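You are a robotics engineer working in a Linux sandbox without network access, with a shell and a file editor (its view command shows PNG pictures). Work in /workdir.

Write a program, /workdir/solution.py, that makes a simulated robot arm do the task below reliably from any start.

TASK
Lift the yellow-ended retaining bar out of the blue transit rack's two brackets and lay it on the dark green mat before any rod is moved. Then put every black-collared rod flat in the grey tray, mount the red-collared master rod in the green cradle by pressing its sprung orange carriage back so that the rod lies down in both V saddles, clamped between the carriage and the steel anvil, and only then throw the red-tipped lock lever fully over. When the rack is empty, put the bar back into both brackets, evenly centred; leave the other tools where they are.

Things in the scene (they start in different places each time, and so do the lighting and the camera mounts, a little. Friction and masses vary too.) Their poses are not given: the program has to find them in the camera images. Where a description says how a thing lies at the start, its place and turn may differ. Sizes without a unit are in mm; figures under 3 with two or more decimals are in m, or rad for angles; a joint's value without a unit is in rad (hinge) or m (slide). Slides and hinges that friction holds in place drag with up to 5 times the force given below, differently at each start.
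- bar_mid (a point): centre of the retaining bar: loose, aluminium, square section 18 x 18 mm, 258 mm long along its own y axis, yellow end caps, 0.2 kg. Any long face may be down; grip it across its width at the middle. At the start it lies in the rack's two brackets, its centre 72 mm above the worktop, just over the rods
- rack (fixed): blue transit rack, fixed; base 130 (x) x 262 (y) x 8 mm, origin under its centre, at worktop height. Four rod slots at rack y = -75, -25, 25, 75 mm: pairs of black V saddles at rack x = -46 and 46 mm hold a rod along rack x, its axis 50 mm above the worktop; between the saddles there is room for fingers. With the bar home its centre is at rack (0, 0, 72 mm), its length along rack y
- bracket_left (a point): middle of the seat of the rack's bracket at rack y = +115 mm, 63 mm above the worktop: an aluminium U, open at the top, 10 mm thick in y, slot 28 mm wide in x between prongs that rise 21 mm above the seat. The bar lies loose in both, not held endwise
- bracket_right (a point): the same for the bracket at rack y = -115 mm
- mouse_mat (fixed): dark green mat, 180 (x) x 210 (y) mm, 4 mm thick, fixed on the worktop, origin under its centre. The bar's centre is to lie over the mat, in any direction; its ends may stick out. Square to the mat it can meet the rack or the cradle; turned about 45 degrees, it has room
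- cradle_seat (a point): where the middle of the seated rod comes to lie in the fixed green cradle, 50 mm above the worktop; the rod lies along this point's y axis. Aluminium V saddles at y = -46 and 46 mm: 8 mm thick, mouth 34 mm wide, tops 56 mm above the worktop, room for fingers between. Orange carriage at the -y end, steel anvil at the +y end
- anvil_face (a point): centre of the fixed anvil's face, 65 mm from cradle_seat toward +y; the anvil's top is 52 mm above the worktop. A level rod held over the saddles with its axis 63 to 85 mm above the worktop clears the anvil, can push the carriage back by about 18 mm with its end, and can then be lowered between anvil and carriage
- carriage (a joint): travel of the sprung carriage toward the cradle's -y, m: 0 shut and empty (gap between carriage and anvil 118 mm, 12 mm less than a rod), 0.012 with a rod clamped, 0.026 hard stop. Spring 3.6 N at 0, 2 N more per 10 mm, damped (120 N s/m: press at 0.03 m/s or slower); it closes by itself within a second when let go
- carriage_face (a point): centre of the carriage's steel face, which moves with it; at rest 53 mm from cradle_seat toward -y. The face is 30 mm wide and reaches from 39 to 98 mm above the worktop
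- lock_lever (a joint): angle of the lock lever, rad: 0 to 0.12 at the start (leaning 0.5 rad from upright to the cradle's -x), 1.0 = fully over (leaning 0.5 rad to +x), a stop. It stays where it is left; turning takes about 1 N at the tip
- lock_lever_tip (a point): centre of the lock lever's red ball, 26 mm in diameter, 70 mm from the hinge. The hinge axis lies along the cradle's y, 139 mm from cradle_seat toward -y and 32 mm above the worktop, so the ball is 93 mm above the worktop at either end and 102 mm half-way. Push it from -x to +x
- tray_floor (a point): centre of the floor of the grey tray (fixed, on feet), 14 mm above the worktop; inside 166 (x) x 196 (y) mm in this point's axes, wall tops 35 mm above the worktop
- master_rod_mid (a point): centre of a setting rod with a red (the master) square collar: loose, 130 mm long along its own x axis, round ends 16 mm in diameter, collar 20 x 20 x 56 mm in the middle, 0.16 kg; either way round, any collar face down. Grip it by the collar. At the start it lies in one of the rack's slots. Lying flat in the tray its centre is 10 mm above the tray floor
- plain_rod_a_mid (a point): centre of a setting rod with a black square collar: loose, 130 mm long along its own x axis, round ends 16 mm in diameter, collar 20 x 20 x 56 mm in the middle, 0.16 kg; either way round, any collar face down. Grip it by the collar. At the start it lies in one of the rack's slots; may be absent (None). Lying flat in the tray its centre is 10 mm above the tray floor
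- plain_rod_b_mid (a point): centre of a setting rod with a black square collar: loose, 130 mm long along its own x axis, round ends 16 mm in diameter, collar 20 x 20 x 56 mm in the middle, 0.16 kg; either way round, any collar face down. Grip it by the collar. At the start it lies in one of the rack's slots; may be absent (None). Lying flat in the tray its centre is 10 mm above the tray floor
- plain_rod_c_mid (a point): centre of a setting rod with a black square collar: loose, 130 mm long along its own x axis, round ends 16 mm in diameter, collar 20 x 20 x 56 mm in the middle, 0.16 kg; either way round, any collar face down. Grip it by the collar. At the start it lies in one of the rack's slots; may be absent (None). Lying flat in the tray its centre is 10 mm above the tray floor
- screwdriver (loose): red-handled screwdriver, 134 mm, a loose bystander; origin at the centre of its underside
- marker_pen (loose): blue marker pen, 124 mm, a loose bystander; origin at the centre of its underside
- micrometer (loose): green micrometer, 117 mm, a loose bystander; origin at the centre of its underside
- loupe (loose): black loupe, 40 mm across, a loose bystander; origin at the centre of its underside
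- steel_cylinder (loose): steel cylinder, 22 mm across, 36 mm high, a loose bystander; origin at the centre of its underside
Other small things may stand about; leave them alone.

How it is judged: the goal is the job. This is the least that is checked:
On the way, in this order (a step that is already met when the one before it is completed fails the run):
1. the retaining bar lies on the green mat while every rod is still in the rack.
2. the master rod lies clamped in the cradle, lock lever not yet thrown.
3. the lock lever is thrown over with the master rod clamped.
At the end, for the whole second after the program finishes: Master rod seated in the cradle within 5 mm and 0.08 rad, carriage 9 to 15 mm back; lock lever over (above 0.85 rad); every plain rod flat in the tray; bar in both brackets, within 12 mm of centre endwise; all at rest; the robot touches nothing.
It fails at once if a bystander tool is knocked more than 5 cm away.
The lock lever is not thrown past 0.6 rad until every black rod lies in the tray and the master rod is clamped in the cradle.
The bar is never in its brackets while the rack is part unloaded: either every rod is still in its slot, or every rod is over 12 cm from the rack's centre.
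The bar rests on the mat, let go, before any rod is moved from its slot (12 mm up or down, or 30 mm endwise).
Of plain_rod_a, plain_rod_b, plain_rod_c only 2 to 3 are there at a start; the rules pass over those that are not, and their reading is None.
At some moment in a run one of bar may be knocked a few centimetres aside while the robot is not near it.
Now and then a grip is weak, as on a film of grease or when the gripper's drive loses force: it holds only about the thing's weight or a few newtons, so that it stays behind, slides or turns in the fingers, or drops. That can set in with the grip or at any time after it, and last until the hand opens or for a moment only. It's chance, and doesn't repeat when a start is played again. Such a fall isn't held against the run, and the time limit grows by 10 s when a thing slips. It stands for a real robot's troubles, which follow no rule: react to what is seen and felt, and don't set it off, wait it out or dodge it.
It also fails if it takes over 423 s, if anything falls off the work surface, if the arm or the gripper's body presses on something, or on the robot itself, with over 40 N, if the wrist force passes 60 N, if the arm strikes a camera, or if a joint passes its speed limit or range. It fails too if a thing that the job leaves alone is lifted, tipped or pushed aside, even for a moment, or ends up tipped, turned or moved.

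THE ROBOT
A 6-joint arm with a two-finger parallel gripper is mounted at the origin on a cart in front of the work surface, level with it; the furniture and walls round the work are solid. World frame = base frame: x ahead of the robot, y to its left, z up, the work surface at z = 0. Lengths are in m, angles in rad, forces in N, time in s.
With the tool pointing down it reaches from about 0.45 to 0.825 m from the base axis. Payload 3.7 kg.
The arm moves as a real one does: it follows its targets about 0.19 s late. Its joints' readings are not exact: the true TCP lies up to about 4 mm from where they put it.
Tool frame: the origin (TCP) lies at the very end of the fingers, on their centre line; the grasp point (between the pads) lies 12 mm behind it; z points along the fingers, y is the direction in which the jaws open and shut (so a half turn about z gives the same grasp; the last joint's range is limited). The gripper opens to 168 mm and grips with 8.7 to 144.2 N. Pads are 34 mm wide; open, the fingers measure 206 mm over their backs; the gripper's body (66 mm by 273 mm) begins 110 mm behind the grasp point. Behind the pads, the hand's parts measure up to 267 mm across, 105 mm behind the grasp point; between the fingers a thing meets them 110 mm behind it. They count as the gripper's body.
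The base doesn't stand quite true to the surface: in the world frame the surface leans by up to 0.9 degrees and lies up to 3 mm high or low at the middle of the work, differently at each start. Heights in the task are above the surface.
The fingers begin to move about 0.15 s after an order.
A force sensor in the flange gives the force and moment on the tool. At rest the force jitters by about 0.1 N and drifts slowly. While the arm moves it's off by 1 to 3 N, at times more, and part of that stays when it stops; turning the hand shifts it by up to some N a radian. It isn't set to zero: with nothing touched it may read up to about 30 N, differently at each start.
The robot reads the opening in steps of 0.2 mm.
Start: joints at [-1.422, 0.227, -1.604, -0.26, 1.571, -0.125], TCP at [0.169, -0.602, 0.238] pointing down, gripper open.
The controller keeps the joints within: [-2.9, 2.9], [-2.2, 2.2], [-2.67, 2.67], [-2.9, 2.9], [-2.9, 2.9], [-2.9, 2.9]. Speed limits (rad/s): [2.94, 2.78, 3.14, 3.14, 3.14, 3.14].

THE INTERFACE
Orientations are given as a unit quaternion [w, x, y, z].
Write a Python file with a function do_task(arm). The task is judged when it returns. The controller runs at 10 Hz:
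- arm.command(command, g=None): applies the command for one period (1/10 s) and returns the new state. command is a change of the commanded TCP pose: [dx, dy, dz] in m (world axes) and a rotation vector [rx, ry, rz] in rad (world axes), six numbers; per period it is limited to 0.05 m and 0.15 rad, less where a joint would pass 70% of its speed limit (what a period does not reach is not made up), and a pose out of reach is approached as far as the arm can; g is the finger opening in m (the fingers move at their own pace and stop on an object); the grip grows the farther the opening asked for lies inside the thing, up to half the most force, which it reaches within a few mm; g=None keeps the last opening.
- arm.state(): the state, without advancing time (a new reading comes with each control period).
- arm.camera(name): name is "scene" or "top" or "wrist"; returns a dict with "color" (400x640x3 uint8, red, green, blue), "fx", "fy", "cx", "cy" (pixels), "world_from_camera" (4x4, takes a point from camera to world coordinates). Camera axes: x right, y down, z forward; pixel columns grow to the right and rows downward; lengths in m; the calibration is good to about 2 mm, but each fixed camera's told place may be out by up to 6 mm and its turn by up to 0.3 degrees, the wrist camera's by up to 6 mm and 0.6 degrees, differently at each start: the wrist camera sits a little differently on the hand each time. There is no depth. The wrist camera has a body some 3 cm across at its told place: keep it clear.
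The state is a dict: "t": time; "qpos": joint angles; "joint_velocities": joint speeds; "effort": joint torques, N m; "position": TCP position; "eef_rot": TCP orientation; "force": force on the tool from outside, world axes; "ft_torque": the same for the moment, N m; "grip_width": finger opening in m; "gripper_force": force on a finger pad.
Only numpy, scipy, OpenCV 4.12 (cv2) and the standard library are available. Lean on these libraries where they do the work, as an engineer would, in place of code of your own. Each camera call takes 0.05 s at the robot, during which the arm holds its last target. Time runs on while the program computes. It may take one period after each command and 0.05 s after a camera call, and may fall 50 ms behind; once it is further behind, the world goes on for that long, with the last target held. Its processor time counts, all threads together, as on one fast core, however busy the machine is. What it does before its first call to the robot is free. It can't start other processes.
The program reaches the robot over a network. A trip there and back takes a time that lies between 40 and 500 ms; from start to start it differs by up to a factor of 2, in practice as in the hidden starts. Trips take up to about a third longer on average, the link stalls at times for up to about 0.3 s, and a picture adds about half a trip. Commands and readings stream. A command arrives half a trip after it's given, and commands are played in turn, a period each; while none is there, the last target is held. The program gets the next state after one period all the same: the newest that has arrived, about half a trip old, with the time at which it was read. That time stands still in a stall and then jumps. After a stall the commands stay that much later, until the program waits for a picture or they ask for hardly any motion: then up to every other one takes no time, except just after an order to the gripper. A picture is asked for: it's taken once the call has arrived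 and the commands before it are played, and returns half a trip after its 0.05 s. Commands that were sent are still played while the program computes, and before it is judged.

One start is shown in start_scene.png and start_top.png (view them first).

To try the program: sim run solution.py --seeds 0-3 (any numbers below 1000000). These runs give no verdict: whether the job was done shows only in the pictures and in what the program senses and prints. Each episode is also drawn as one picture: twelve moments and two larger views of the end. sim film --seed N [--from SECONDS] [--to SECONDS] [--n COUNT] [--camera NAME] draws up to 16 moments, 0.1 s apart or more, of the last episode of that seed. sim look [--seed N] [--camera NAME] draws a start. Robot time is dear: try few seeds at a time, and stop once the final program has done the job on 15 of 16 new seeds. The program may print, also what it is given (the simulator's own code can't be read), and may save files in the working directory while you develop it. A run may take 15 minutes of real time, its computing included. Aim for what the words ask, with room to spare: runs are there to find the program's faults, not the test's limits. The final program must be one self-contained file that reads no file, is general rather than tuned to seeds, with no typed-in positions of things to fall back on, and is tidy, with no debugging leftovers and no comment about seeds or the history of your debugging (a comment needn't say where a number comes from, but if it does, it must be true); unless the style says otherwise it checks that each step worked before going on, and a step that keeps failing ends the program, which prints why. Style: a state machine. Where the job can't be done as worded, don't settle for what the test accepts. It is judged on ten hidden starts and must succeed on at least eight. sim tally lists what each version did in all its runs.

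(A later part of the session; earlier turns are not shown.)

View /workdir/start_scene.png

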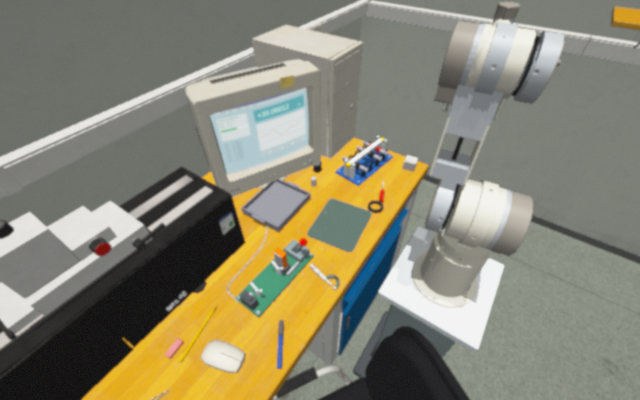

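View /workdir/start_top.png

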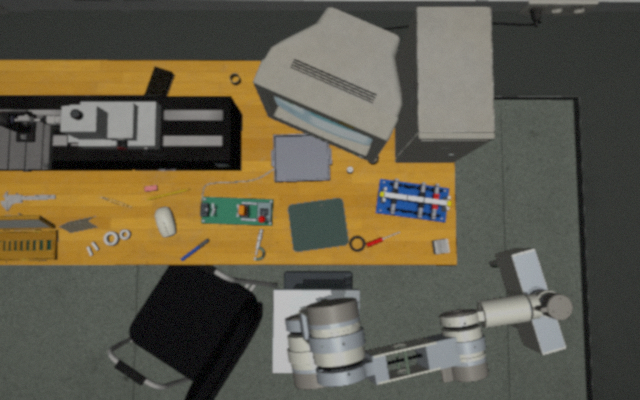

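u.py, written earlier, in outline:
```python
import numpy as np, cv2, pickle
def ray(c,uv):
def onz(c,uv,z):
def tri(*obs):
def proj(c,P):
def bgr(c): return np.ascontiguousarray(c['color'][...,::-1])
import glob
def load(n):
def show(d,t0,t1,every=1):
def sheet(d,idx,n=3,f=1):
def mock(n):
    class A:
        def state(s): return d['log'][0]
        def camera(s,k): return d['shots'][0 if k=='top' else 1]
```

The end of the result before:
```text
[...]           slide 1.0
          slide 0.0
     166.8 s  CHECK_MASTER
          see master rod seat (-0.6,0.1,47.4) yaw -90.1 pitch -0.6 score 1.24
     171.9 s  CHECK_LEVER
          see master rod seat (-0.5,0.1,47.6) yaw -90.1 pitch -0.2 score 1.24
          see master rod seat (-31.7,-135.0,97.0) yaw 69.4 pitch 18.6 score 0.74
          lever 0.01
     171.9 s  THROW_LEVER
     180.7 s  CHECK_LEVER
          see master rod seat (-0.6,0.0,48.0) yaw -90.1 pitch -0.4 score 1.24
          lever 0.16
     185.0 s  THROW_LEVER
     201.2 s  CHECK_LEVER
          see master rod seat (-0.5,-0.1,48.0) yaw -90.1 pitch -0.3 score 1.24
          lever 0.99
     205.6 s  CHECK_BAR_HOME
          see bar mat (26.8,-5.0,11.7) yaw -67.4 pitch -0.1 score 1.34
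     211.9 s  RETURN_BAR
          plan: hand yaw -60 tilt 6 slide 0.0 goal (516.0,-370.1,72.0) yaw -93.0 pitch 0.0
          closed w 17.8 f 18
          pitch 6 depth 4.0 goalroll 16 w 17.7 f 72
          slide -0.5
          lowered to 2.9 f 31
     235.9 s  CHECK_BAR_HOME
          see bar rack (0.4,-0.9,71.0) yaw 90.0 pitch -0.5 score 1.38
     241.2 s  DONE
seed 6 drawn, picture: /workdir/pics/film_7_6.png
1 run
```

```bash
cd /workdir; python3 -c "
from u import *
d=load('68b4e');show(d,155,166,2);print();show(d,176,180.7);print();show(d,190,200,2);print();show(d,229,235,1);print([(i,round(s['t'])) for i,s in enumerate(d['shots'])]);sheet(d,[13,17,18,21,22,23,24,29,30,31,32,33],3)"
```

View /workdir/m.png

View /workdir/pics/film_7_6.png

```text
155.07 master/check_hold/picture/settle [433.7 304.3  65.4] [ 0.3 -1.5 -0.4] [-5.1 22.7 -0.4] g 17.0 w 19.8 f 72.0
155.28 master/check_hold/picture/settle [433.7 304.3  65.4] [ 0.3 -1.5 -0.4] [-4.6 22.6 -0.2] g 17.0 w 19.8 f 72.0
155.47 master/check_hold/picture/settle [433.7 304.3  65.4] [ 0.3 -1.5 -0.4] [-4.4 22.7 -0.1] g 17.0 w 19.8 f 72.0
155.68 master/check_hold/picture/settle [433.7 304.3  65.4] [ 0.3 -1.5 -0.4] [-4.9 22.8  0.2] g 17.0 w 19.8 f 72.0
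155.87 master/check_hold/picture/settle [433.7 304.3  65.4] [ 0.3 -1.5 -0.4] [-4.7 22.8 -0. ] g 17.0 w 19.8 f 72.0
156.48 /mount_master/feel/line [433.7 304.3  65.4] [ 0.3 -1.5 -0.4] [-4.7 22.8 -0.4] g 17.0 w 19.8 f 72.0
156.73 /mount_master/feel/line [433.7 304.3  65.4] [ 0.3 -1.5 -2.4] [-4.9 22.4 -0.2] g 17.0 w 19.8 f 72.0
156.89 /mount_master/feel/line [433.7 304.3  65.4] [ 0.2 -1.5 -4.4] [-6.6 22.5  0.6] g 17.0 w 19.8 f 72.0
157.12 /mount_master/feel/line [434.1 304.5  64.7] [-0.2 -1.7 -5.7] [-6.4 21.8  1.9] g 17.0 w 19.8 f 72.0
157.32 /mount_master/feel/line [434.2 304.5  63. ] [-0.2 -1.7 -6. ] [-6.4 22.7  1.4] g 17.0 w 19.8 f 72.0
157.47 /mount_master/feel/line [434.2 304.5  61.2] [-0.2 -1.7 -6.2] [-6.3 22.3  1.3] g 17.0 w 19.8 f 72.0
157.71 /mount_master/feel/line [434.2 304.5  59.3] [-0.2 -1.7 -6.3] [-5.6 22.8  1.7] g 17.0 w 19.8 f 72.0
157.93 /mount_master/feel/line [434.2 304.5  57.1] [-0.2 -1.7 -6.1] [-6.  22.9  1.6] g 17.0 w 19.8 f 72.0
158.11 /mount_master/feel/line [434.2 304.5  55.3] [-0.2 -1.6 -6.3] [-6.  22.7  1.8] g 17.0 w 19.8 f 72.0
158.33 /mount_master/feel/line [434.2 304.5  53.2] [-0.3 -1.6 -6.2] [-6.1 22.6  1.9] g 17.0 w 19.8 f 72.0
158.53 /mount_master/feel/line [434.3 304.4  51.1] [-0.3 -1.6 -6.1] [-5.6 22.4  2.1] g 17.0 w 19.8 f 72.0
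158.73 /mount_master/feel [434.3 304.4  49.3] [-0.3 -1.6 -5.3] [-5.4 22.8  1.7] g 17.0 w 19.8 f 72.0
158.92 /mount_master/feel [434.3 304.4  47.2] [-0.3 -1.6 -3.2] [-5.9 22.8  2.4] g 17.0 w 19.8 f 72.0
159.10 /mount_master/feel [434.2 304.4  45.8] [-0.2 -1.6 -1.8] [-5.9 22.6  1.4] g 17.0 w 19.8 f 72.0
159.33 /mount_master/feel [434.2 304.4  45.4] [-0.2 -1.6 -1.4] [-6.4 22.5  1.4] g 17.0 w 19.8 f 72.0
159.53 /mount_master [434.2 304.4  45.3] [-0.2 -1.6 -1.3] [-6.2 23.   1.7] g 19.3 w 19.8 f 72.0
159.72 /mount_master [434.2 304.4  45.3] [-0.3 -1.6 -1.3] [-6.1 22.8  1.8] g 19.3 w 19.8 f 72.0
159.91 /mount_master [434.2 304.4  45.3] [-0.2 -1.6 -1.3] [-5.9 23.   1.4] g 19.3 w 19.8 f 44.1
160.10 /mount_master/feel/line [434.2 304.4  45.3] [-0.3 -1.6 -1.7] [-5.5 22.9  1.5] g 19.3 w 20.0 f 27.1
160.31 /mount_master/feel/line [434.2 304.4  45.4] [-0.3 -1.6 -2.5] [-5.6 23.1  0.7] g 19.3 w 20.0 f 27.2
160.54 /mount_master/feel/line [434.3 304.4  45.2] [-0.3 -1.6 -3.1] [-5.6 23.   1.5] g 19.3 w 20.0 f 27.2
160.73 /mount_master/feel/line [434.3 304.4  44.6] [-0.3 -1.6 -3.3] [-5.4 22.7  1.2] g 19.3 w 20.0 f 27.2
160.93 /mount_master/feel/line [434.3 304.4  44.1] [-0.3 -1.6 -3.5] [-5.5 22.4  1.1] g 19.3 w 20.0 f 27.2
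161.07 /mount_master/feel/line [434.3 304.4  43.1] [-0.3 -1.6 -3.2] [-6.1 22.8  1.2] g 19.3 w 20.0 f 27.2
161.33 /mount_master/feel/line [434.3 304.4  42.4] [-0.3 -1.6 -3.3] [-6.2 22.6  1.3] g 19.3 w 20.0 f 27.1
161.50 /mount_master/feel/line [434.3 304.4  41.6] [-0.3 -1.6 -3.3] [-6.  22.3  1.4] g 19.3 w 20.0 f 27.2
161.73 /mount_master/feel [434.3 304.4  41.1] [-0.4 -1.6 -3.1] [-5.9 22.5  1.8] g 19.3 w 20.0 f 27.1
161.92 /mount_master/feel [434.3 304.4  40.2] [-0.4 -1.6 -2.2] [-6.1 22.7  2.5] g 19.3 w 20.0 f 27.1
162.12 /mount_master/feel [434.3 304.4  39.6] [-0.3 -1.6 -1.6] [-8.3 22.4  5. ] g 19.3 w 20.0 f 27.3
162.27 /mount_master/feel [434.3 304.4  39.5] [-0.4 -1.6 -1.5] [-8.4 22.3  5.1] g 19.3 w 20.0 f 27.3
162.53 /mount_master/feel/line [434.4 304.4  39.5] [-0.4 -1.6 -1.5] [-8.7 22.1  5.3] g 19.3 w 20.0 f 27.3
162.73 /mount_master/feel/line [434.4 304.4  39.5] [-0.5 -0.2 -1.5] [-8.7 22.1  5.5] g 19.3 w 20.0 f 27.3
162.92 /mount_master/feel/line [434.3 304.4  39.5] [-0.5  1.3 -1.5] [-8.6 22.9  6.3] g 19.3 w 20.0 f 27.3
163.14 /mount_master/feel/line [434.  304.5  39.1] [-0.3  2.6 -1.1] [-9.8 20.2  7.3] g 19.3 w 20.0 f 27.4
163.33 /mount_master/feel [433.8 305.6  38.9] [-0.1  2.2 -0.9] [-10.2  19.4   7.7] g 19.3 w 20.0 f 27.3
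163.53 /mount_master/feel [433.8 307.   38.9] [-0.   0.8 -0.9] [-13.6  16.3  11. ] g 19.3 w 20.0 f 27.6
163.67 /mount_master/feel [433.8 307.6  38.8] [-0.1  0.2 -0.8] [-16.1  13.1  15.6] g 19.3 w 20.0 f 27.5
163.93 /mount_master/feel [433.8 307.6  38.8] [-0. -0.  0.] [-17.5  12.2  16.7] g 19.3 w 20.0 f 27.5
164.12 /mount_master/feel [433.8 307.6  38.8] [-0. -0.  0.] [-17.5  12.3  16.9] g 19.3 w 20.0 f 27.5
164.33 /mount_master/feel [433.8 307.6  38.9] [ 0.  0. -0.] [-10.   16.2   6. ] g 19.3 w 20.0 f 27.3
164.51 /mount_master/let_go/set_fingers [433.7 307.6  38.9] [ 0.   0.  -0.1] [-10.5  15.9   6.3] g 27.0 w 20.0 f 27.3
164.72 /mount_master/let_go/set_fingers [433.7 307.6  38.9] [ 0.   0.  -0.1] [-10.7  16.2   6.8] g 27.0 w 20.0 f 27.3
164.92 /mount_master/let_go/set_fingers [433.7 307.6  38.9] [ 0.   0.  -0.1] [-5.  16.1  1.5] g 27.0 w 21.1 f 0.0
165.12 /mount_master/let_go/set_fingers [433.9 307.5  39. ] [-0.2  0.1 -0.1] [-5.1 16.   2. ] g 27.0 w 27.0 f 0.0
165.32 /mount_master/let_go [434.  307.4  39. ] [-0.2  0.1 -0.1] [-4.9 16.5  2.3] g 27.0 w 27.0 f 0.0
165.52 /mount_master/let_go/line [434.  307.4  39. ] [-0.2  0.1  1.1] [-4.9 16.3  2.2] g 27.0 w 27.0 f 0.0
165.71 /mount_master/let_go/line [434.  307.4  39. ] [-0.2  0.1  9.9] [-5.  16.1  1.9] g 27.0 w 27.0 f 0.0
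165.87 /mount_master/let_go/line [433.9 307.4  39.1] [-0.1  0.2 24.7] [-4.9 15.8  2. ] g 27.0 w 27.0 f 0.0

176.03 /throw_lever/feel/line [369.9 165.5 135. ] [ 0.  -0.  -8.5] [-12.9  14.9   1.6] g 0.5 w 0.6 f 0.0
176.07 /throw_lever/feel/line [370.  165.5 134.8] [  0.   -0.  -12.4] [-12.6  15.2   2.3] g 0.5 w 0.6 f 0.0
176.24 /throw_lever/feel/line [370.3 165.6 134.8] [ -0.4  -0.1 -16.9] [-13.   15.2   2.4] g 0.5 w 0.6 f 0.0
176.28 /throw_lever/feel/line [370.5 165.6 131.9] [ -0.5  -0.1 -18.8] [-12.6  14.9   2.6] g 0.5 w 0.6 f 0.0
176.44 /throw_lever/feel/line [370.3 165.5 130.7] [ -0.3  -0.1 -22.4] [-12.2  14.4   2.9] g 0.5 w 0.6 f 0.0
176.51 /throw_lever/feel/line [370.1 165.5 125.1] [ -0.1  -0.  -21.5] [-12.5  14.8   2.2] g 0.5 w 0.6 f 0.0
176.62 /throw_lever/feel/line [370.1 165.4 122.3] [ -0.1   0.  -23.3] [-12.6  14.4   2.4] g 0.5 w 0.6 f 0.0
176.72 /throw_lever/feel/line [370.1 165.4 117.2] [ -0.1   0.1 -22.2] [-11.9  14.8   2.7] g 0.5 w 0.6 f 0.0
176.84 /throw_lever/feel/line [370.  165.4 112.9] [ -0.1   0.1 -21.4] [-12.6  15.2   2.2] g 0.5 w 0.6 f 0.0
176.93 /throw_lever/feel/line [370.  165.3 107. ] [ -0.    0.1 -18.1] [-13.5  14.7   2.7] g 0.5 w 0.6 f 0.0
177.04 /throw_lever/feel/line [370.  165.3 102.8] [ -0.    0.1 -15.7] [-13.5  14.8   3.1] g 0.5 w 0.6 f 0.0
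177.12 /throw_lever/feel [370.  165.3  98.1] [ -0.    0.2 -11.6] [-12.8  14.3   2.1] g 0.5 w 0.6 f 0.0
177.24 /throw_lever/feel [370.  165.3  94.9] [-0.   0.2 -8.4] [-13.1  14.4   3. ] g 0.5 w 0.6 f 0.0
177.34 /throw_lever/feel [370.  165.2  91.1] [ 0.   0.2 -4.7] [-13.2  14.3   2.3] g 0.5 w 0.6 f 0.0
177.44 /throw_lever/feel [369.9 165.3  88.8] [ 0.1  0.2 -2.3] [-12.5  15.1   2.1] g 0.5 w 0.6 f 0.0
177.51 /throw_lever/feel [369.9 165.4  87.4] [ 0.1  0.1 -1. ] [-12.4  14.6   2.1] g 0.5 w 0.6 f 0.0
177.64 /throw_lever/feel [370.  165.4  87. ] [ 0.   0.  -0.6] [-12.4  14.5   2.3] g 0.5 w 0.6 f 0.0
177.73 /throw_lever/feel [370.1 165.5  86.9] [-0.2 -0.  -0.4] [-12.6  14.3   2.1] g 0.5 w 0.6 f 0.0
177.84 /throw_lever/feel [370.1 165.5  86.8] [-0.2 -0.  -0.3] [-12.3  14.5   1.9] g 0.5 w 0.6 f 0.0
177.93 /throw_lever/feel/line [370.1 165.5  86.7] [-0.1 -0.  -0.2] [-12.5  14.1   2. ] g 0.5 w 0.6 f 0.0
178.01 /throw_lever/feel/line [370.1 165.5  86.6] [ 1.9  0.1 -0.1] [-12.5  14.3   2.3] g 0.5 w 0.6 f 0.0
178.14 /throw_lever/feel/line [370.  165.5  86.5] [ 3.9  0.2 -0.1] [-12.7  14.3   1.8] g 0.5 w 0.6 f 0.0
178.19 /throw_lever/feel/line [370.  165.5  86.5] [ 5.9  0.3 -0. ] [-12.7  14.1   2. ] g 0.5 w 0.6 f 0.0
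178.33 /throw_lever/feel/line [370.  165.5  86.5] [ 7.9  0.4 -0. ] [-12.8  14.3   2. ] g 0.5 w 0.6 f 0.0
178.41 /throw_lever/feel/line [370.  165.5  85.9] [9.8 0.5 0.6] [-12.9  14.9   2.5] g 0.5 w 0.6 f 0.0
178.52 /throw_lever/feel/line [371.1 165.7  85.9] [10.7  0.4  0.6] [-13.3  14.9   2.8] g 0.5 w 0.6 f 0.0
178.62 /throw_lever/feel/line [373.2 166.   86.1] [10.6  0.1  0.4] [-13.   14.7   2.3] g 0.5 w 0.6 f 0.0
178.72 /throw_lever/feel/line [375.4 166.1  86.2] [10.4  0.2  0.3] [-13.4  15.2   2.5] g 0.5 w 0.6 f 0.0
178.81 /throw_lever/feel/line [377.5 166.1  86.3] [10.2  0.3  0.2] [-29.4  12.8  21.3] g 0.5 w 0.6 f 9.0
178.94 /throw_lever/feel/line [379.  166.2  86.2] [10.8  0.3  0.2] [-28.8  12.2  21.9] g 0.5 w 0.6 f 8.6
179.03 /throw_lever/feel/line [381.9 166.5  86.7] [-2.9 -0.3 -0.5] [-22.   13.4  13. ] g 0.5 w 0.6 f 5.3
179.09 /throw_lever/feel/line [383.5 166.6  86.7] [-4.6 -0.4 -0.5] [-21.1  14.1  11. ] g 0.5 w 0.6 f 4.5
179.25 /throw_lever/feel/line [384.8 166.6  86.6] [-5.8 -0.5 -0.3] [-17.6  14.9   6.2] g 0.5 w 0.6 f 2.6
179.32 /throw_lever/feel/line [387.  166.7  86.2] [-8.1 -0.5 -0. ] [-11.9  15.    2.1] g 0.5 w 0.6 f 0.0
179.44 /throw_lever/feel/line [385.9 166.5  86.1] [-7.  -0.3  0.2] [-13.   14.6   1.2] g 0.5 w 0.6 f 0.0
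179.52 /throw_lever/feel/line [382.1 166.   86.5] [-3.1  0.2 -0.3] [-12.8  14.3   2.5] g 0.5 w 0.6 f 0.0
179.65 /throw_lever/feel/line [381.1 166.1  87.1] [-2.1  0.1 -0.9] [-12.4  14.3   2.2] g 0.5 w 0.6 f 0.0
179.74 /throw_lever/line [379.9 166.2  86.8] [-1.  -0.  -0.5] [-12.4  14.5   2.2] g 0.5 w 0.6 f 0.0
179.78 /throw_lever/line [379.4 166.2  86.4] [-2.5 -0.1 -0.2] [-12.6  14.8   2.2] g 0.5 w 0.6 f 0.0
179.94 /throw_lever/line [379.3 166.2  86.3] [-6.3 -0.3 -0.1] [-12.1  14.9   2.7] g 0.5 w 0.6 f 0.0
180.04 /throw_lever/line [379.  166.2  86.1] [-8.1 -0.4  0.1] [-12.1  14.5   2.2] g 0.5 w 0.6 f 0.0
180.10 /throw_lever/line [378.8 166.2  86.1] [-7.9 -0.4  2.3] [-12.1  14.7   2.2] g 0.5 w 0.6 f 0.0
180.22 /throw_lever/line [378.4 166.1  86. ] [-7.4 -0.3  7.9] [-12.5  14.1   1.9] g 0.5 w 0.6 f 0.0
180.32 /throw_lever/line [375.9 165.9  85.9] [-4.9 -0.2 15.8] [-12.7  14.7   2.2] g 0.5 w 0.6 f 0.0
180.44 /throw_lever/line [373.5 165.8  86.3] [-2.5 -0.1 24.4] [-11.8  15.8   2.8] g 0.5 w 0.6 f 0.0
180.54 /throw_lever/line [371.7 165.8  87.5] [-0.8 -0.  32.1] [-13.   14.6   1.4] g 0.5 w 0.6 f 0.0
180.64 /throw_lever/line [369.9 165.4  89.4] [ 1.   0.3 38. ] [-13.5  15.2   1.5] g 0.5 w 0.6 f 0.0

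190.05 /throw_lever/feel [370.  165.3  94.3] [-0.   0.2 -7.8] [-12.1  14.3   1.5] g 0.5 w 0.6 f 0.0
190.23 /throw_lever/feel [369.9 165.3  89.5] [ 0.   0.2 -3. ] [-12.4  14.3   2.2] g 0.5 w 0.6 f 0.0
190.44 /throw_lever/feel [369.9 165.4  87.1] [ 0.   0.  -0.6] [-12.5  14.9   2.1] g 0.5 w 0.6 f 0.0
190.64 /throw_lever/feel [370.1 165.5  86.8] [-0.2 -0.1 -0.3] [-12.8  14.8   2.2] g 0.5 w 0.6 f 0.0
190.85 /throw_lever/feel/line [370.  165.5  86.6] [ 1.9  0.1 -0.1] [-12.6  14.4   1.6] g 0.5 w 0.6 f 0.0
190.99 /throw_lever/feel/line [370.  165.5  86.5] [ 5.9  0.3 -0. ] [-12.7  14.4   1.8] g 0.5 w 0.6 f 0.0
191.24 /throw_lever/feel/line [370.3 165.5  85.8] [9.6 0.4 0.6] [-13.2  14.6   2.6] g 0.5 w 0.6 f 0.0
191.43 /throw_lever/feel/line [374.2 166.1  86.1] [9.6 0.  0.4] [-12.4  15.2   2.4] g 0.5 w 0.6 f 0.0
191.64 /throw_lever/feel/line [378.3 166.1  86.3] [9.4 0.2 0.2] [-12.7  14.7   2. ] g 0.5 w 0.6 f 0.0
191.79 /throw_lever/feel/line [382.4 166.3  86.4] [9.3 0.3 0.1] [-13.2  15.6   2.1] g 0.5 w 0.6 f 0.0
192.03 /throw_lever/feel/line [386.  166.4  86.4] [9.6 0.4 0. ] [-19.1  14.    9.3] g 0.5 w 0.6 f 3.4
192.22 /throw_lever/feel/line [390.2 166.7  86.5] [ 9.4  0.3 -0.1] [-17.3  14.1   7.2] g 0.5 w 0.6 f 2.8
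192.44 /throw_lever/feel/line [393.9 166.9  86.6] [ 9.6  0.2 -0.1] [-17.1  15.3   6.9] g 0.5 w 0.6 f 2.3
192.65 /throw_lever/feel/line [397.6 167.1  86.5] [ 9.9  0.3 -0.1] [-16.3  14.7   6.1] g 0.5 w 0.6 f 2.0
192.81 /throw_lever/feel/line [400.7 167.1  86.5] [10.7  0.4 -0. ] [-16.6  15.3   5.7] g 0.5 w 0.6 f 1.8
193.04 /throw_lever/feel/line [405.7 167.3  86.5] [9.7 0.5 0. ] [-15.8  14.9   5.6] g 0.5 w 0.6 f 1.6
193.25 /throw_lever/feel/line [409.9 167.4  86.5] [9.4 0.5 0. ] [-15.5  14.6   5. ] g 0.5 w 0.6 f 1.4
193.45 /throw_lever/feel/line [413.9 167.6  86.5] [9.4 0.5 0. ] [-15.1  14.3   5.2] g 0.5 w 0.6 f 1.3
193.61 /throw_lever/feel/line [417.9 167.8  86.5] [ 9.3  0.5 -0. ] [-15.1  14.2   4.8] g 0.5 w 0.6 f 1.3
193.85 /throw_lever/feel/line [421.6 168.   86.5] [ 9.6  0.5 -0.1] [-14.5  14.3   3.9] g 0.5 w 0.6 f 1.1
194.03 /throw_lever/feel/line [425.4 168.2  86.5] [ 9.7  0.5 -0.1] [-15.2  13.8   2.5] g 0.5 w 0.6 f 1.1
194.08 /throw_lever/feel/line [428.3 168.4  86.4] [10.8  0.6  0. ] [-15.3  14.    2.7] g 0.5 w 0.6 f 1.1
194.45 /throw_lever/feel [432.6 168.6  86.2] [8.4 0.4 0.3] [-15.1  14.7  -0.6] g 0.5 w 0.6 f 1.1
194.60 /throw_lever/feel [436.1 168.8  86.2] [4.9 0.2 0.3] [-16.3  14.5   0. ] g 0.5 w 0.6 f 1.2
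194.85 /throw_lever/feel [439.2 168.9  86.4] [1.8 0.1 0.1] [-15.6  14.5  -0.3] g 0.5 w 0.6 f 1.2
195.03 /throw_lever/feel/line [440.8 169.   86.4] [0.2 0.  0.1] [-16.1  14.2  -0.6] g 0.5 w 0.6 f 1.3
195.25 /throw_lever/feel/line [441.  169.   86.6] [ 0.2  0.  -0.1] [-15.6  14.2  -0.6] g 0.5 w 0.6 f 1.2
195.43 /throw_lever/feel/line [441.  169.   86.5] [ 0.4  0.  -0. ] [-15.7  14.4  -0.8] g 0.5 w 0.6 f 1.2
195.62 /throw_lever/feel/line [441.2 169.   86.5] [ 0.4  0.  -0. ] [-15.8  14.5  -0.5] g 0.5 w 0.6 f 1.3
195.81 /throw_lever/feel/line [441.3 169.   86.5] [0.5 0.  0. ] [-15.6  14.8  -0.8] g 0.5 w 0.6 f 1.3
196.00 /throw_lever/feel/line [441.4 169.   86.4] [0.6 0.  0. ] [-15.6  14.6  -0.9] g 0.5 w 0.6 f 1.3
196.24 /throw_lever/feel/line [441.7 169.   86.4] [0.5 0.  0.1] [-15.5  14.5  -0.5] g 0.5 w 0.6 f 1.3
196.45 /throw_lever/feel/line [441.9 169.   86.4] [0.5 0.  0. ] [-15.7  14.8  -0.4] g 0.5 w 0.6 f 1.3
196.65 /throw_lever/feel/line [442.1 169.1  86.5] [0.5 0.  0. ] [-15.9  14.7  -0.3] g 0.5 w 0.6 f 1.3
196.81 /throw_lever/feel/line [442.3 169.1  86.4] [0.5 0.  0. ] [-15.9  14.4  -0.7] g 0.5 w 0.6 f 1.3
197.05 /throw_lever/feel/line [442.5 169.1  86.5] [0.5 0.  0. ] [-16.   14.9  -1. ] g 0.5 w 0.6 f 1.3
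197.23 /throw_lever/feel/line [442.7 169.1  86.5] [0.5 0.  0. ] [-15.6  15.2  -0.9] g 0.5 w 0.6 f 1.3
197.44 /throw_lever/feel/line [442.8 169.1  86.4] [0.5 0.  0. ] [-15.9  15.2  -0.9] g 0.5 w 0.6 f 1.4
197.64 /throw_lever/feel/line [443.  169.1  86.5] [0.5 0.  0. ] [-16.1  14.8  -0.7] g 0.5 w 0.6 f 1.4
197.81 /throw_lever/feel/line [443.3 169.1  86.5] [ 0.5  0.  -0. ] [-15.7  14.8  -0.2] g 0.5 w 0.6 f 1.4
198.04 /throw_lever/feel/line [443.4 169.1  86.4] [0.5 0.  0. ] [-16.   14.8  -0.6] g 0.5 w 0.6 f 1.4
198.25 /throw_lever/feel/line [443.7 169.2  86.5] [ 0.5  0.  -0. ] [-15.8  14.2  -0.8] g 0.5 w 0.6 f 1.4
198.42 /throw_lever/feel/line [443.9 169.2  86.5] [0.5 0.  0. ] [-15.9  14.1  -0.6] g 0.5 w 0.6 f 1.4
198.63 /throw_lever/feel/line [444.  169.2  86.4] [0.5 0.  0. ] [-15.9  14.5  -0.9] g 0.5 w 0.6 f 1.4
198.84 /throw_lever/feel/line [444.3 169.2  86.5] [ 0.5  0.  -0. ] [-16.   14.3  -0.8] g 0.5 w 0.6 f 1.4
199.04 /throw_lever/feel/line [444.4 169.2  86.4] [0.5 0.  0.1] [-18.   14.4   0.4] g 0.5 w 0.6 f 2.4
199.18 /throw_lever/feel/line [444.5 169.2  86.4] [0.7 0.  0.1] [-19.5  14.    1.6] g 0.5 w 0.6 f 3.2
199.42 /throw_lever/feel/line [444.5 169.2  86.3] [0.8 0.  0.2] [-21.7  13.7   3.7] g 0.5 w 0.6 f 4.6
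199.63 /throw_lever/feel/line [444.6 169.2  86.3] [-0.1 -0.   0. ] [-24.4  13.4   6.2] g 0.5 w 0.6 f 6.0
199.86 /throw_lever/feel/line [444.7 169.2  86.2] [-0.1 -0.   0.1] [-25.1  13.5   7.7] g 0.5 w 0.6 f 6.4

229.07 /return_bar/lower/feel/line [ 517.1 -369.7  121.2] [-0.  -0.5 -5.8] [-4.9 15.9  1.2] g 17.2 w 17.7 f 72.1
229.16 /return_bar/lower/feel/line [ 517.1 -369.8  121.2] [ -0.   -0.4 -11.2] [-5.1 15.8  1.4] g 17.2 w 17.7 f 72.1
229.27 /return_bar/lower/feel/line [ 517.2 -370.1  121.2] [ -0.1  -0.1 -16.5] [-4.7 15.6  1.6] g 17.2 w 17.8 f 30.8
229.37 /return_bar/lower/feel/line [ 517.5 -370.7  120.5] [ -0.4   0.4 -20.1] [-4.4 16.2  2. ] g 17.2 w 17.8 f 30.7
229.46 /return_bar/lower/feel [ 517.9 -371.2  118.2] [ -0.8   0.9 -19.4] [-4.2 15.7  1. ] g 17.2 w 17.8 f 30.8
229.56 /return_bar/lower/feel [ 517.6 -370.8  113.6] [ -0.5   0.5 -14.8] [-4.4 16.   0.6] g 17.2 w 17.8 f 30.8
229.66 /return_bar/lower/feel [ 517.2 -370.3  107.8] [-0.1  0.1 -9. ] [-4.6 16.2  0.5] g 17.2 w 17.8 f 30.8
229.78 /return_bar/lower/feel [ 516.9 -370.   103. ] [ 0.1 -0.2 -4.2] [-4.3 15.7  1. ] g 17.2 w 17.8 f 30.7
229.88 /return_bar/lower/feel [ 516.9 -369.9   99.8] [ 0.2 -0.3 -1. ] [-4.8 15.3  1.2] g 17.2 w 17.8 f 30.7
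229.97 /return_bar/lower/feel [ 517.  -370.1   99.3] [ 0.1 -0.1 -0.5] [-5.  15.5  0.9] g 17.2 w 17.8 f 30.7
230.07 /return_bar/lower/feel [ 517.2 -370.3   99.4] [-0.1  0.1 -0.6] [-4.7 15.6  1.2] g 17.2 w 17.8 f 30.7
230.13 /return_bar/lower/feel [ 517.2 -370.4   99.4] [-0.2  0.2 -0.6] [-5.3 15.7  1. ] g 17.2 w 17.8 f 30.8
230.27 /return_bar/lower/feel [ 517.2 -370.4   99.3] [-0.1  0.1 -0.5] [-4.7 15.8  0.6] g 17.2 w 17.8 f 30.8
230.38 /return_bar/lower/feel/line [ 517.1 -370.3   99. ] [-0.1  0.1 -0.2] [-4.7 15.8  1.2] g 17.2 w 17.8 f 30.8
230.47 /return_bar/lower/feel/line [ 517.1 -370.2   98.9] [-0.   0.  -1.1] [-4.6 15.9  1.3] g 17.2 w 17.8 f 30.7
230.57 /return_bar/lower/feel/line [ 517.1 -370.2   98.9] [-0.  0. -2.] [-4.4 15.8  1. ] g 17.2 w 17.8 f 30.8
230.63 /return_bar/lower/feel/line [ 517.1 -370.2   98.9] [-0.  0. -3.] [-4.6 15.8  1.1] g 17.2 w 17.8 f 30.8
230.77 /return_bar/lower/feel/line [ 517.1 -370.2   98.9] [-0.  -0.  -3.9] [-4.8 15.5  1.2] g 17.2 w 17.8 f 30.7
230.86 /return_bar/lower/feel/line [ 517.2 -370.3   98.5] [-0.1  0.1 -4.6] [-4.3 15.9  1.5] g 17.2 w 17.8 f 30.7
230.92 /return_bar/lower/feel/line [ 517.1 -370.2   97.8] [-0.1  0.  -4.8] [-4.3 15.8  1.9] g 17.2 w 17.8 f 30.7
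231.04 /return_bar/lower/feel/line [ 517.1 -370.2   97.2] [-0.  -0.  -5.1] [-4.9 16.3  1.4] g 17.2 w 17.8 f 30.7
231.16 /return_bar/lower/feel/line [ 517.1 -370.2   95.9] [ 0.  -0.1 -4.8] [-5.  16.   1.4] g 17.2 w 17.8 f 30.8
231.27 /return_bar/lower/feel/line [ 517.1 -370.2   94.9] [-0.  -0.1 -4.7] [-4.7 16.4  1.5] g 17.2 w 17.8 f 30.8
231.37 /return_bar/lower/feel/line [ 517.1 -370.2   93.9] [-0.  -0.  -4.7] [-5.1 16.   1.6] g 17.2 w 17.8 f 30.7
231.46 /return_bar/lower/feel/line [ 517.1 -370.2   92.9] [-0.  -0.  -4.7] [-4.2 16.   1.6] g 17.2 w 17.8 f 30.7
231.54 /return_bar/lower/feel/line [ 517.1 -370.2   92.1] [-0.  -0.  -4.8] [-4.8 15.6  2. ] g 17.2 w 17.8 f 30.7
231.68 /return_bar/lower/feel/line [ 517.1 -370.2   91.2] [-0. -0. -5.] [-4.2 15.5  2.3] g 17.2 w 17.8 f 30.8
231.77 /return_bar/lower/feel/line [ 517.1 -370.2   90. ] [-0.   0.  -4.7] [-4.8 15.7  2. ] g 17.2 w 17.8 f 30.7
231.85 /return_bar/lower/feel/line [ 517.1 -370.3   89.1] [ 0.   0.  -4.8] [-5.4 15.8  1.1] g 17.2 w 17.8 f 30.7
231.92 /return_bar/lower/feel/line [ 517.1 -370.2   88.3] [ 0.   0.  -4.9] [-5.2 15.9  1.2] g 17.2 w 17.8 f 30.7
232.07 /return_bar/lower/feel/line [ 517.1 -370.2   87.6] [ 0.   0.  -5.2] [-4.6 16.   1.4] g 17.2 w 17.8 f 30.7
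232.18 /return_bar/lower/feel/line [ 517.1 -370.2   86.1] [-0.   0.  -4.7] [-4.8 15.9  2. ] g 17.2 w 17.8 f 30.7
232.24 /return_bar/lower/feel/line [ 517.1 -370.2   85.1] [-0.   0.  -4.7] [-4.9 15.9  2.2] g 17.2 w 17.8 f 30.8
232.32 /return_bar/lower/feel/line [ 517.1 -370.2   84.5] [-0.  0. -5.] [-4.5 15.9  1.6] g 17.2 w 17.8 f 30.7
232.47 /return_bar/lower/feel/line [ 517.1 -370.2   83.8] [-0.   0.  -5.2] [-4.  15.9  1.7] g 17.2 w 17.8 f 30.7
232.57 /return_bar/lower/feel/line [ 517.1 -370.2   82.2] [-0.  -0.  -4.7] [-4.1 15.7  1.6] g 17.2 w 17.8 f 30.8
232.68 /return_bar/lower/feel/line [ 517.1 -370.2   81.3] [-0.  -0.  -4.7] [-4.7 15.7  2.1] g 17.2 w 17.8 f 30.7
232.77 /return_bar/lower/feel/line [ 517.1 -370.2   80.3] [-0.  -0.  -4.7] [-4.2 16.6  1.2] g 17.2 w 17.8 f 30.7
232.85 /return_bar/lower/feel/line [ 517.1 -370.2   79.4] [-0.  -0.  -4.8] [-4.5 16.5  1. ] g 17.2 w 17.8 f 30.7
232.97 /return_bar/lower/feel/line [ 517.1 -370.2   78.6] [-0.  -0.  -4.9] [-4.5 15.6  1.1] g 17.2 w 17.8 f 30.7
233.07 /return_bar/lower/feel/line [ 517.1 -370.2   77.4] [-0.  -0.  -4.7] [-4.8 15.5  1. ] g 17.2 w 17.8 f 30.7
233.16 /return_bar/lower/feel/line [ 517.1 -370.2   76.5] [-0.  -0.  -4.7] [-4.5 15.6  1.4] g 17.2 w 17.8 f 30.8
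233.27 /return_bar/lower/feel [ 517.1 -370.2   75.6] [-0.  -0.  -4.8] [-4.3 16.1  1.3] g 17.2 w 17.8 f 30.7
233.35 /return_bar/lower/feel [ 517.1 -370.2   74.6] [-0.  -0.  -3.8] [-3.8 15.6  1.3] g 17.2 w 17.8 f 30.7
233.44 /return_bar/lower/feel [ 517.1 -370.2   73.8] [-0. -0. -3.] [-4.3 15.7  1.2] g 17.2 w 17.8 f 30.8
233.57 /return_bar/lower/feel [ 517.1 -370.2   72.9] [-0.  -0.  -2.1] [-4.5 16.2  1.2] g 17.2 w 17.8 f 30.7
233.68 /return_bar/lower/feel [ 517.1 -370.2   71.6] [ 0.  -0.  -0.8] [-5.2 16.3  3.2] g 17.2 w 17.8 f 30.7
233.73 /return_bar/lower/feel [ 517.1 -370.3   71.2] [-0.   0.1 -0.4] [-5.  16.4  2.7] g 17.2 w 17.8 f 30.7
233.86 /return_bar/lower/feel [ 517.2 -370.4   71.2] [-0.1  0.1 -0.4] [-5.  16.3  2.9] g 17.2 w 17.8 f 30.7
233.97 /return_bar/lower/feel [ 517.2 -370.4   71.2] [-0.1  0.2 -0.4] [-4.9 16.5  3.5] g 17.2 w 17.8 f 30.7
234.07 /return_bar/lower/feel [ 517.2 -370.4   71.2] [-0.1  0.2 -0.3] [-4.8 16.6  4.6] g 17.2 w 17.8 f 30.7
234.18 /return_bar/let_go/set_fingers [ 517.2 -370.4   71.1] [-0.1  0.2 -0.3] [-4.7 16.2  5. ] g 30.0 w 17.8 f 30.7
234.28 /return_bar/let_go/set_fingers [ 517.2 -370.4   71.1] [-0.1  0.2 -0.3] [-4.7 16.8  5.3] g 30.0 w 17.8 f 30.7
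234.37 /return_bar/let_go/set_fingers [ 517.2 -370.4   71.1] [-0.1  0.2 -0.3] [-4.7 16.   5.9] g 30.0 w 17.8 f 30.7
234.47 /return_bar/let_go/set_fingers [ 517.2 -370.4   71.1] [-0.1  0.2 -0.3] [-4.6 16.3  6.2] g 30.0 w 17.8 f 30.7
234.57 /return_bar/let_go/set_fingers [ 517.2 -370.4   71.1] [-0.1  0.2 -0.3] [-4.2 16.3  2.7] g 30.0 w 20.4 f 0.2
234.68 /return_bar/let_go/set_fingers [ 517.1 -370.3   70.9] [-0.1  0.1 -0.1] [-4.5 16.4  2.4] g 30.0 w 28.7 f 0.0
234.73 /return_bar/let_go/set_fingers [ 516.9 -370.1   70.5] [ 0.1 -0.2  0.3] [-4.7 16.3  2.5] g 30.0 w 29.7 f 0.0
234.88 /return_bar/let_go [ 516.9 -370.1   70.5] [ 0.1 -0.2  0.3] [-4.7 16.2  2.7] g 30.0 w 30.1 f 0.0
234.92 /return_bar/let_go [ 516.9 -370.    70.5] [ 0.1 -0.2  0.3] [-4.6 16.3  2.8] g 30.0 w 30.1 f 0.0
[(0, 0), (1, 1), (2, 7), (3, 12), (4, 15), (5, 19), (6, 22), (7, 25), (8, 28), (9, 55), (10, 57), (11, 61), (12, 64), (13, 88), (14, 90), (15, 94), (16, 96), (17, 120), (18, 122), (19, 127), (20, 129), (21, 148), (22, 156), (23, 170), (24, 172), (25, 183), (26, 185), (27, 204), (28, 206), (29, 210), (30, 212), (31, 229), (32, 239), (33, 242)]
```

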